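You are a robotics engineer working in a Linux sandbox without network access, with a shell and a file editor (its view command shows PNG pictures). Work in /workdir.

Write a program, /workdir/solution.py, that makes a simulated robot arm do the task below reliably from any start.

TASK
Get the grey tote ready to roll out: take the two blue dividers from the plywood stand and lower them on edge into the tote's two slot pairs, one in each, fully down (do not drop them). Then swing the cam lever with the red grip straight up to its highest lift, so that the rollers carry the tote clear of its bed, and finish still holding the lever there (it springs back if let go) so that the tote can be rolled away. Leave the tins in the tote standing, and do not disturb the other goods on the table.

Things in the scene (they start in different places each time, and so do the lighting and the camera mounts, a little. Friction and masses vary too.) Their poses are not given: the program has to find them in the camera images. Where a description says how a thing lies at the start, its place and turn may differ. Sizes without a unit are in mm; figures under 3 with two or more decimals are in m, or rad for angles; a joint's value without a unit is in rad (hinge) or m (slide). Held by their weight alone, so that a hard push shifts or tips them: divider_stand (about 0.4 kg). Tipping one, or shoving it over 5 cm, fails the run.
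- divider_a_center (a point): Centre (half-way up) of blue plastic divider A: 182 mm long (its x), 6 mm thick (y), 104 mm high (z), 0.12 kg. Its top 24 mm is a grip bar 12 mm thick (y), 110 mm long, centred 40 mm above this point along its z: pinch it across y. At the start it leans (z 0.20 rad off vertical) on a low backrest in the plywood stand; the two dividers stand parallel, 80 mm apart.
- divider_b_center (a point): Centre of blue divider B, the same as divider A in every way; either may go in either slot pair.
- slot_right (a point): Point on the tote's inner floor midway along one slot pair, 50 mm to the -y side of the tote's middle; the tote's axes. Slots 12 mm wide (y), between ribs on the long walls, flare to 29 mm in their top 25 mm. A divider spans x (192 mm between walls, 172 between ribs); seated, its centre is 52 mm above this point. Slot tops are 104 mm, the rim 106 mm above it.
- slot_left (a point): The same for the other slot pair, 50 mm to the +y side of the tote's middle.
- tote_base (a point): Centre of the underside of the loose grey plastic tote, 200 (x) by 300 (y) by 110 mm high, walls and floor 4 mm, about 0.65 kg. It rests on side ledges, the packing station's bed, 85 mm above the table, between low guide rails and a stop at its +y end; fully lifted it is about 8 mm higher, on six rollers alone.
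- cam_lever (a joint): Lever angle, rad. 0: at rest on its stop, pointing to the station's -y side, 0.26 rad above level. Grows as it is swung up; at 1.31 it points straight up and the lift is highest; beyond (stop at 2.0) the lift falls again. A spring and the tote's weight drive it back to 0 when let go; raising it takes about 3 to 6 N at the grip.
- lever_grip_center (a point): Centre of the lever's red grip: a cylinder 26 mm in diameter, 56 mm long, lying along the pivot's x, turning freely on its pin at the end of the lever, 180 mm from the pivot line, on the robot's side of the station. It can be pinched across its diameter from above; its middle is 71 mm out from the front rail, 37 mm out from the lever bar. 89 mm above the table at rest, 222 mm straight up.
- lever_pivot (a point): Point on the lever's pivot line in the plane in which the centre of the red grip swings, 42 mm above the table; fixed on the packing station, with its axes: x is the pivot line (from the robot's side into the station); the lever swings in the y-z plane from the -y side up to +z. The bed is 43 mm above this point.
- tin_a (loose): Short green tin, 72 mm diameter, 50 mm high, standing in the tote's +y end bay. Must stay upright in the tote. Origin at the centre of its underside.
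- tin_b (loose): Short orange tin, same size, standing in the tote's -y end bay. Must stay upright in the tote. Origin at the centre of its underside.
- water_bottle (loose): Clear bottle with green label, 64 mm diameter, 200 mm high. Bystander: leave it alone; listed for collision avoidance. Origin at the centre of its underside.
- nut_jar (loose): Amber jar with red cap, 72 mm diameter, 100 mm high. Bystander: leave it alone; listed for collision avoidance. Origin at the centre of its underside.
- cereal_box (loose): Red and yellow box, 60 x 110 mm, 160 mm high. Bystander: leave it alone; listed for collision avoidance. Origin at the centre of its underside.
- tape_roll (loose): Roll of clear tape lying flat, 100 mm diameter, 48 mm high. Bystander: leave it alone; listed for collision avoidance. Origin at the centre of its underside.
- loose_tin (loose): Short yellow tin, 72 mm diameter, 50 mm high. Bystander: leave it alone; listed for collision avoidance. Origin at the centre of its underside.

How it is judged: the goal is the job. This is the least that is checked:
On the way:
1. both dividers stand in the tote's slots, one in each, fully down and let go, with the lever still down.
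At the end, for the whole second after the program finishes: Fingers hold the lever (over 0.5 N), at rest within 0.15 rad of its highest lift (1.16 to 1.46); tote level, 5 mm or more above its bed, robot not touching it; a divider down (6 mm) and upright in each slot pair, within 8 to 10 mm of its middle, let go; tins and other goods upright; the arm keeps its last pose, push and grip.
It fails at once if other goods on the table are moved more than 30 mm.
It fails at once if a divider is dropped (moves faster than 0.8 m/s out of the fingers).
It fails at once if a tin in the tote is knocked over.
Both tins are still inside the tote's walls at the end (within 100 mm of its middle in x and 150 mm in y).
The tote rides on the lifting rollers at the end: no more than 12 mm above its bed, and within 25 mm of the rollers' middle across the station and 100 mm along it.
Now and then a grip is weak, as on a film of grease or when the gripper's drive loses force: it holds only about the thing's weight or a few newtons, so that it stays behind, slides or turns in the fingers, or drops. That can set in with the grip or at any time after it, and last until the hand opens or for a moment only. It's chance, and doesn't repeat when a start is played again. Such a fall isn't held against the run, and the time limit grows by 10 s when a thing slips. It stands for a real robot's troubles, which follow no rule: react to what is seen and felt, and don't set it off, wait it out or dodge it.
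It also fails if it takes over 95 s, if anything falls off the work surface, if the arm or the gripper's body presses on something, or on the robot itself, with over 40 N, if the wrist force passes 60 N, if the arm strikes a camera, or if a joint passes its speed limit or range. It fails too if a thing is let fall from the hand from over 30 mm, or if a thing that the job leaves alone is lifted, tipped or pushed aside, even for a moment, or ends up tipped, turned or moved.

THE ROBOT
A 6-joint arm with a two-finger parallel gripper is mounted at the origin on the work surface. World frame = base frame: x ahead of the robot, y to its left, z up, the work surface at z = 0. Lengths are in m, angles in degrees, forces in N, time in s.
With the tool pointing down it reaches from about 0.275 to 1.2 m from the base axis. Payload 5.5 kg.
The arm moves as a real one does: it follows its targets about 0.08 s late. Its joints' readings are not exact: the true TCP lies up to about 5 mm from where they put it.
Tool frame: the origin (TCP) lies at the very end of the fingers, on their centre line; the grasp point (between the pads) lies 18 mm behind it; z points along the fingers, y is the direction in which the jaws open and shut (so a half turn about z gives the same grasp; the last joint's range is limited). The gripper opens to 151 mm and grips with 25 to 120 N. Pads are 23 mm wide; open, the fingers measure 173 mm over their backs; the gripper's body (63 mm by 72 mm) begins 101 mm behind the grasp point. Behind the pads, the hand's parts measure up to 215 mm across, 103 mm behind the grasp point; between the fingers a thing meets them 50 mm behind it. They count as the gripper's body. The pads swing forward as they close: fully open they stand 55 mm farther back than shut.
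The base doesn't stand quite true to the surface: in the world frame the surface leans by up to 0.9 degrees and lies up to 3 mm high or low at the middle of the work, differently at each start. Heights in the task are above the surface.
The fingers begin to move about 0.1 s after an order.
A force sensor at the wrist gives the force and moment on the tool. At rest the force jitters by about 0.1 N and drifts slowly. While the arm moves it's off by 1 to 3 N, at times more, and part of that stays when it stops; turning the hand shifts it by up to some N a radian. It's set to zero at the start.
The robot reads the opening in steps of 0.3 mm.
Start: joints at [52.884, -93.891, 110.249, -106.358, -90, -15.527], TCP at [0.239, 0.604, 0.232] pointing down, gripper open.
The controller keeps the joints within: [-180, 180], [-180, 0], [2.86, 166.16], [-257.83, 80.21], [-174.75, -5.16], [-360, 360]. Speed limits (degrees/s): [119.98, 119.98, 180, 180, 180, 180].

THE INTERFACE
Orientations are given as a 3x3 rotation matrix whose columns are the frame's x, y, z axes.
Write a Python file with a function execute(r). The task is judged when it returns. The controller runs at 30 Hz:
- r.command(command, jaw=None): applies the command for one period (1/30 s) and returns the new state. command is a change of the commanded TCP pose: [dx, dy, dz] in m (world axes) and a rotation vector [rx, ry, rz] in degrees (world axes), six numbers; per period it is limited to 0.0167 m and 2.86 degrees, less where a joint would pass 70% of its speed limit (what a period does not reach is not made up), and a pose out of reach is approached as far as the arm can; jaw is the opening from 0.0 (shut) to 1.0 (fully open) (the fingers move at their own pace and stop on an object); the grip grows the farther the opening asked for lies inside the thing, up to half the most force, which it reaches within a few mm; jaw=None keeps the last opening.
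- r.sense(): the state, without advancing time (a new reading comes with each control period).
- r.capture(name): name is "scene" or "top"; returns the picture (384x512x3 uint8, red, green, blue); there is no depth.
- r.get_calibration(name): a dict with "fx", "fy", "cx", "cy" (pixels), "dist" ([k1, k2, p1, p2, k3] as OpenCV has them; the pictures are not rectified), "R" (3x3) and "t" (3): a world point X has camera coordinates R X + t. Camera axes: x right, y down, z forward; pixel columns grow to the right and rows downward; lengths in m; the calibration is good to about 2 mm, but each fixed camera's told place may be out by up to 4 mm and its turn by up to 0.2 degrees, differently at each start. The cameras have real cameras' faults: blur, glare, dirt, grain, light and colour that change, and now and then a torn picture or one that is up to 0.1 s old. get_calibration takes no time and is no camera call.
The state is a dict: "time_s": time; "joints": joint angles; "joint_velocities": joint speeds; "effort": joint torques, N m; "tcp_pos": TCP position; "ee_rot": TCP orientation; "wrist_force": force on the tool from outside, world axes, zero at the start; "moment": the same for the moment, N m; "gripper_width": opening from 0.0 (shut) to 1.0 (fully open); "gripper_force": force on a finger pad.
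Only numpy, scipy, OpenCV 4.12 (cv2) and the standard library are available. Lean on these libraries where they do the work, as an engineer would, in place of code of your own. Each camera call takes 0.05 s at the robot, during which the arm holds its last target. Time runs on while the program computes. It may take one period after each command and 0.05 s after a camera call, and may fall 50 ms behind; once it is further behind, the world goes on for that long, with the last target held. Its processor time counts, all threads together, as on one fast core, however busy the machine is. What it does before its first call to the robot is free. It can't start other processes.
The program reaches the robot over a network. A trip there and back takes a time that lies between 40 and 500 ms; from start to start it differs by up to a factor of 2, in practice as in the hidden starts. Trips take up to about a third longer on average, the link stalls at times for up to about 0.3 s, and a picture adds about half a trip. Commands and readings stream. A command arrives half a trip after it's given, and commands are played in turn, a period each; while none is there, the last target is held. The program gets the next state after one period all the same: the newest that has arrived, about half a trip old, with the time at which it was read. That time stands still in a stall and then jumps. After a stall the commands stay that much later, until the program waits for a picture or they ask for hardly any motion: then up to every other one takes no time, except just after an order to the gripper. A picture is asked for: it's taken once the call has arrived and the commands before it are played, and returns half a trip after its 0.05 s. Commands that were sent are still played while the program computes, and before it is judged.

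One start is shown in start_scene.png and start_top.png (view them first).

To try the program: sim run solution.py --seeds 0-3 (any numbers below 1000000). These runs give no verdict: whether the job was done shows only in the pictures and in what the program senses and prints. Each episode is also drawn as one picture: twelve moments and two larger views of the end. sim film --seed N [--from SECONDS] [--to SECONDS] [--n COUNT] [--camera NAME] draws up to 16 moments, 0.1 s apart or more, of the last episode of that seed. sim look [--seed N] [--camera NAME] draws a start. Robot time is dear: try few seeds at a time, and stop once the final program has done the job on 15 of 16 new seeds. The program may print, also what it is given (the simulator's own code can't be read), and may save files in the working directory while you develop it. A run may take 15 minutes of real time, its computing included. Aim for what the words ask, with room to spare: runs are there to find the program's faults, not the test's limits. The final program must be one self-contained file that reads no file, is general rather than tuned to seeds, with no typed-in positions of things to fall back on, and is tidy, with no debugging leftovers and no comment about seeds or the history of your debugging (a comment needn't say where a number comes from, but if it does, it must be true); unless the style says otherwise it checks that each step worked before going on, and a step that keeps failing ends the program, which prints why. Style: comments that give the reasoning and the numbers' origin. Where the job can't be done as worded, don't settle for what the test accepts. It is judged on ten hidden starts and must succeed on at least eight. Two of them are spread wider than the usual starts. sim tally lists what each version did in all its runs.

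View /workdir/start_scene.png

View /workdir/start_top.png

```bash
cd /workdir; ls -la; sim --help; nproc; python3 -V
```

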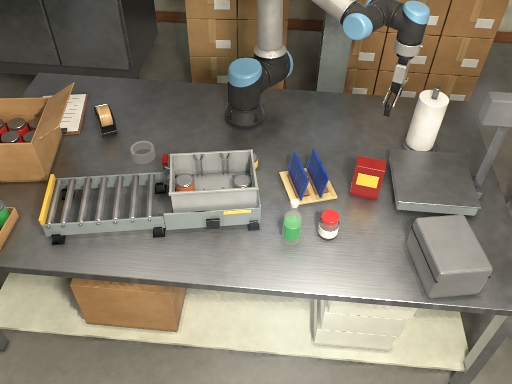

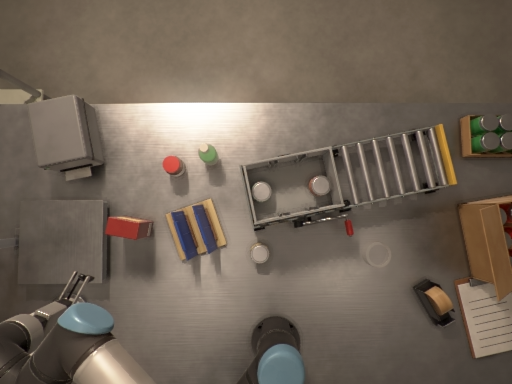

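```text
total 456
drwxr-xr-x  3 agent agent   4096 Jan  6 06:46 .
drwxr-xr-x 23 root  root    4096 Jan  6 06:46 ..
drwxr-xr-x  2 agent agent   4096 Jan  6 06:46 pics
-rw-r--r--  1 agent agent 240216 Jan  1  1970 start_scene.png
-rw-r--r--  1 agent agent 209662 Jan  1  1970 start_top.png
usage: sim [-h] {run,look,film,tally} ...

positional arguments:
  {run,look,film,tally}

options:
  -h, --help            show this help message and exit
4
Python 3.13.15
```

```bash
cd /workdir; for c in run look film tally; do sim $c --help; done; ls pics; python3 -c "
import cv2
a=cv2.imread('start_top.png');b=cv2.imread('start_scene.png')
cv2.imwrite('t.png',cv2.resize(a[125:285,150:390],None,fx=6,fy=6,interpolation=cv2.INTER_CUBIC))
cv2.imwrite('s.png',cv2.resize(b[120:260,130:370],None,fx=6,fy=6,interpolation=cv2.INTER_CUBIC))
"; python3 -c "import scipy,matplotlib; print(scipy.__version__)"
```

View /workdir/t.png

View /workdir/s.png

```text
usage: sim run [-h] [--seeds SEEDS] [--film] program

positional arguments:
  program

options:
  -h, --help     show this help message and exit
  --seeds SEEDS
  --film
usage: sim look [-h] [--seed SEED] [--camera CAMERA]

options:
  -h, --help       show this help message and exit
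  --seed SEED
  --camera CAMERA
usage: sim film [-h] [--seed SEED] [--from START] [--to STOP] [--n N]
                [--camera CAMERA]

options:
  -h, --help       show this help message and exit
  --seed SEED
  --from START
  --to STOP
  --n N
  --camera CAMERA
usage: sim tally [-h] [program]

positional arguments:
  program

options:
  -h, --help  show this help message and exit
Traceback (most recent call last):
  File "<string>", line 1, in <module>
    import scipy,matplotlib; print(scipy.__version__)
    ^^^^^^^^^^^^^^^^^^^^^^^
ModuleNotFoundError: No module named 'matplotlib'
```

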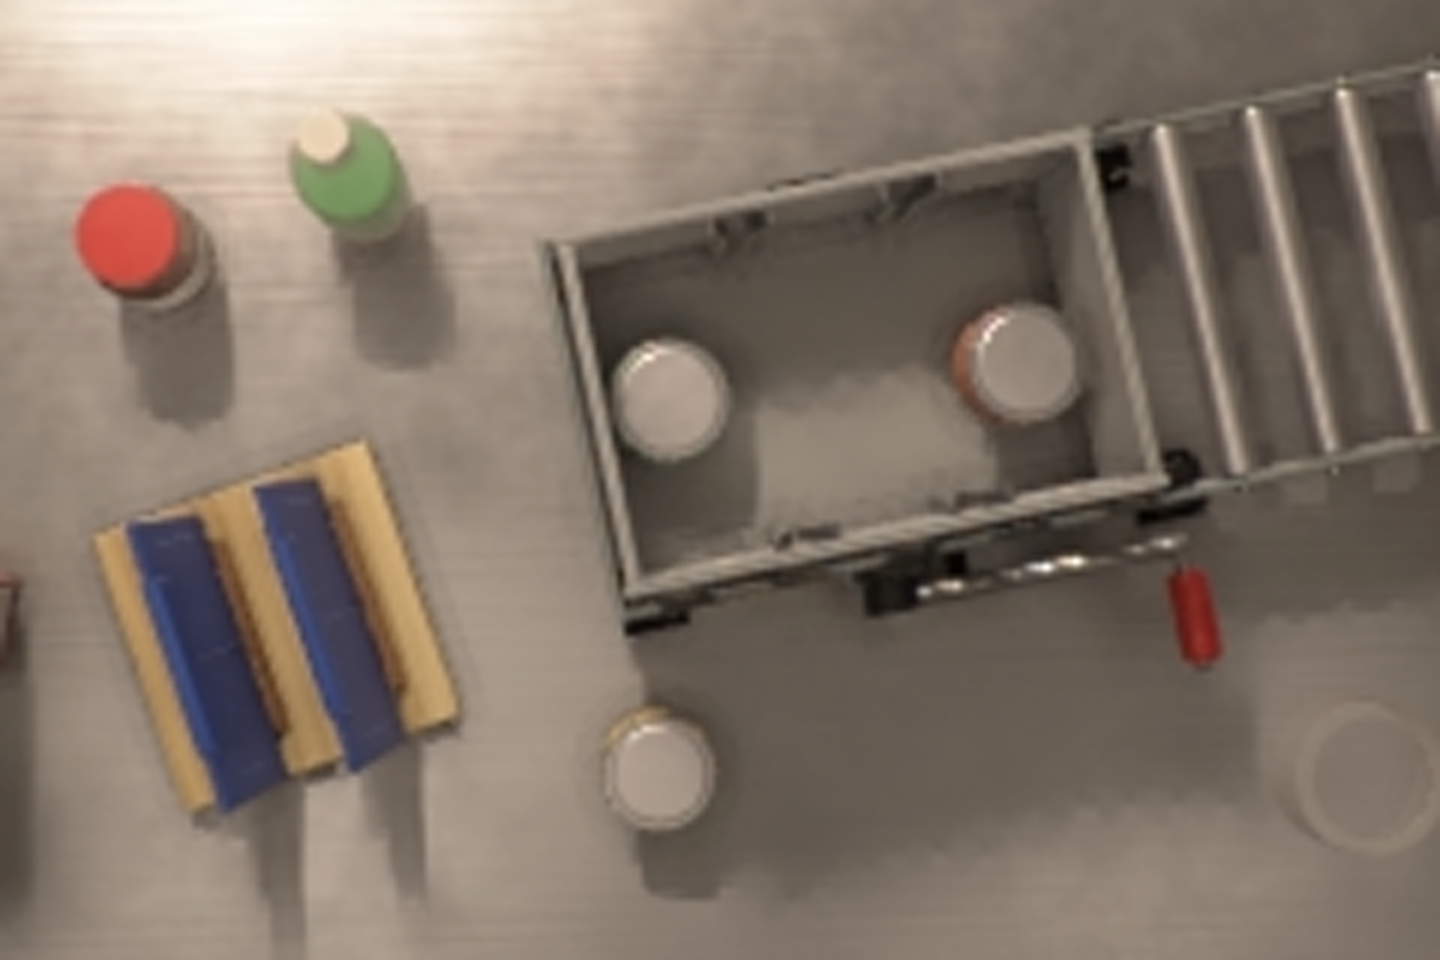

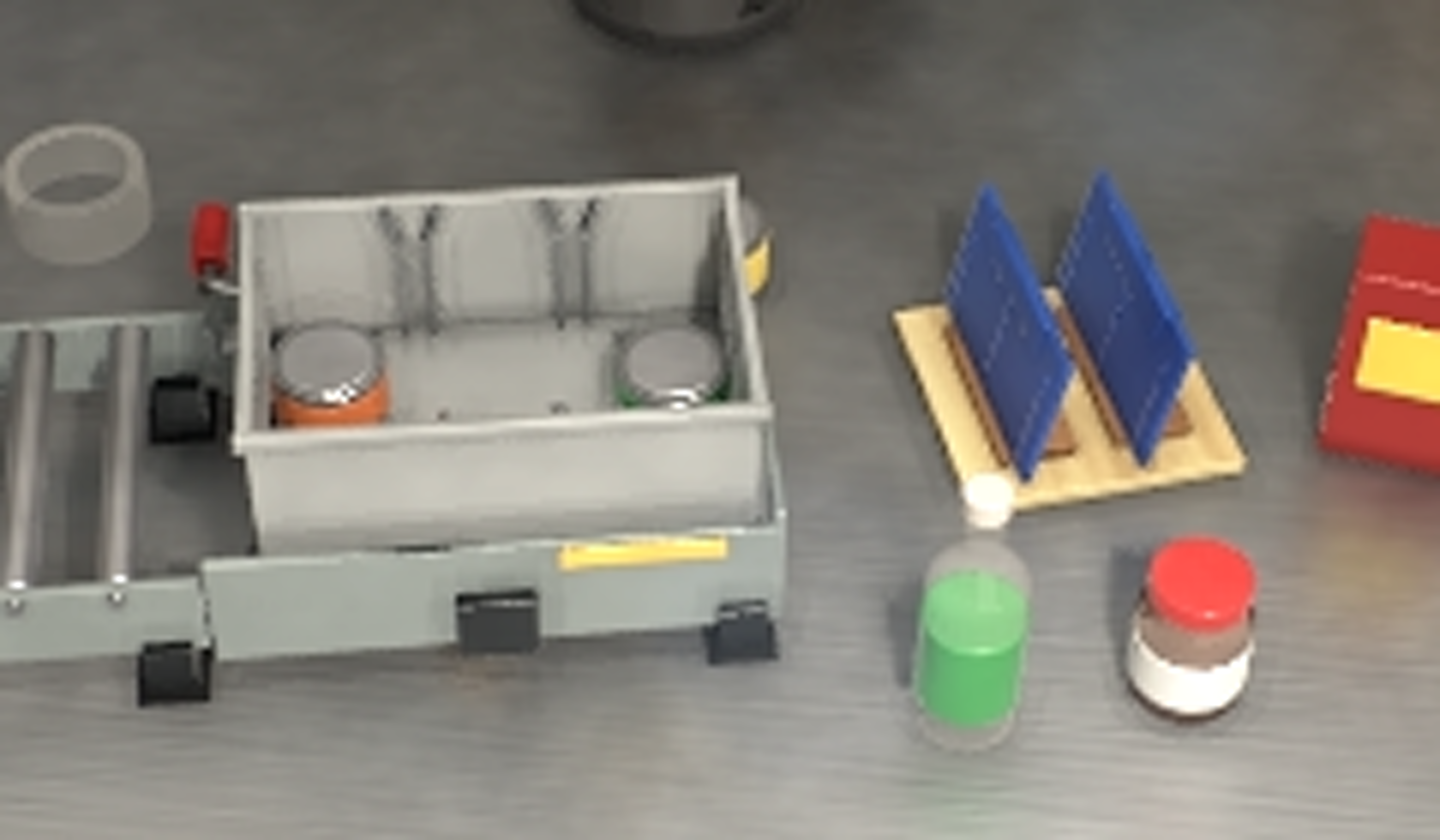

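```bash
cd /workdir; mkdir -p data; cat > grab.py <<'E'
import numpy as np, pickle, time, os
def execute(r):
    out={'cal':{n:r.get_calibration(n) for n in('top','scene')},'s':r.sense(),'top':[],'scene':[]}
    print(out['cal'],out['s'])
    for i in range(3):
        for n in('top','scene'):
            out[n].append(r.capture(n)); print(r.sense()['time_s'])
    k=len(os.listdir('/workdir/data'))
    pickle.dump(out,open('/workdir/data/g_%d.pkl'%int(abs(out['cal']['top']['t'][0])*1e7),'wb'))
E
time sim run grab.py --seeds 0-1; ls data pics; time sim look --seed 2; sim look --seed 2 --camera top; ls pics
```

```text
seed 0: ran (2.47 s)
  peaks (forces smoothed over 0.04 s; joint_speed as a share of its limit): {'wrist_N': 0.03, 'joint_speed': 0.0}
  printed:
    {'top': {'fx': 312.088, 'fy': 311.704, 'cx': 254.596, 'cy': 193.084, 'dist': array([-5.351e-02,  6.217e-02,  3.000e-05,  8.800e-04, -2.040e-02]), 'R': array([[-0.00593113, -0.99996413, -0.00604632],
           [-0.99688436,  0.00638822, -0.07861787],
           [ 0.07865367,  0.00556119, -0.99688649]]), 't': array([0.08198697, 0.58338365, 1.17649874])}, 'scene': {'fx': 493.3333333333333, 'fy': 493.3333333333333, 'cx': 255.5, 'cy': 191.5, 'dist': array([0., 0., 0., 0., 0.]), 'R': array([[-0.08181972,  0.9965561 ,  0.01347108],
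           [ 0.71440372,  0.06806819, -0.69641514],
           [-0.69493371, -0.0473567 , -0.71751271]]), 't': array([-0.05089103, -0.35640015,  2.34857414])}} {'time_s': 0.0, 'joints': array([  52.88393322,  -93.89061901,  110.24865572, -106.35813569,
            -90.00013565,  -15.52732687]), 'joint_velocities': array([ 0.06212238, -0.02548766, -0.08137157, -0.07332106, -0.06052381,
           -0.01003004]), 'effort': array([-4.37598231e-03, -4.10358286e+01, -4.71628894e+01, -4.52704909e+00,
           -6.55356494e-03,  1.56237009e-03]), 'tcp_pos': array([0.23917599, 0.60441233, 0.23200974]), 'ee_rot': array([[ 3.67941821e-01,  9.29848814e-01,  2.93036532e-06],
           [ 9.29848814e-01, -3.67941821e-01, -5.10086658e-08],
           [ 1.03077360e-06,  2.74356494e-06, -1.00000000e+00]]), 'wrist_force': array([0., 0., 0.]), 'moment': array([-3.32794513e-05, -4.68252512e-04,  2.83250814e-04]), 'gripper_force': 0.0, 'gripper_width': 0.9995888594164458}
    0.1417
    0.375
    0.55
    0.7167
    0.925
    1.1083
seed 1: ran (2.7 s)
  peaks (forces smoothed over 0.04 s; joint_speed as a share of its limit): {'wrist_N': 0.03, 'joint_speed': 0.0}
  printed:
    {'top': {'fx': 312.088, 'fy': 311.704, 'cx': 254.596, 'cy': 193.084, 'dist': array([-5.351e-02,  6.217e-02,  3.000e-05,  8.800e-04, -2.040e-02]), 'R': array([[-2.02039829e-02, -9.99795875e-01, -8.18254389e-05],
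           [-9.96895027e-01,  2.01515920e-02, -7.61197669e-02],
           [ 7.61058779e-02, -1.45635109e-03, -9.97098678e-01]]), 't': array([0.10270508, 0.58059227, 1.19952921])}, 'scene': {'fx': 493.3333333333333, 'fy': 493.3333333333333, 'cx': 255.5, 'cy': 191.5, 'dist': array([0., 0., 0., 0., 0.]), 'R': array([[-0.06074002,  0.998132  ,  0.00656946],
           [ 0.69987678,  0.04728088, -0.712697  ],
           [-0.71167629, -0.03869142, -0.70144125]]), 't': array([-0.0705953 , -0.35460748,  2.32895809])}} {'time_s': 0.0, 'joints': array([  52.88402621,  -93.89054194,  110.24855567, -106.35822543,
            -90.00010778,  -15.52710711]), 'joint_velocities': array([-0.0305262 ,  0.01310668, -0.11824013,  0.02003095,  0.03770128,
            0.09934011]), 'effort': array([-6.75313275e-01, -3.98226991e+01, -4.73830292e+01, -4.57158424e+00,
           -1.53761833e-02,  3.64126931e-03]), 'tcp_pos': array([0.23917586, 0.60441417, 0.23201026]), 'ee_rot': array([[ 3.67943878e-01,  9.29848000e-01,  3.72954334e-06],
           [ 9.29848000e-01, -3.67943878e-01,  1.81111121e-06],
           [ 3.05632078e-06,  2.80152113e-06, -1.00000000e+00]]), 'wrist_force': array([0., 0., 0.]), 'moment': array([0.00542731, 0.003618  , 0.00204507]), 'gripper_force': 0.0, 'gripper_width': 0.9995888594164458}
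    0.1583
    0.3833
    0.6333
    0.875
    1.0917
    1.3417
2 run
data:
g_1027050.pkl
g_819869.pkl

pics:
picture: /workdir/pics/look_1.png
picture: /workdir/pics/look_2.png
look_1.png
look_2.png

real	0m4.892s
user	0m0.020s
sys	0m0.004s

real	0m1.780s
user	0m0.024s
sys	0m0.000s
```

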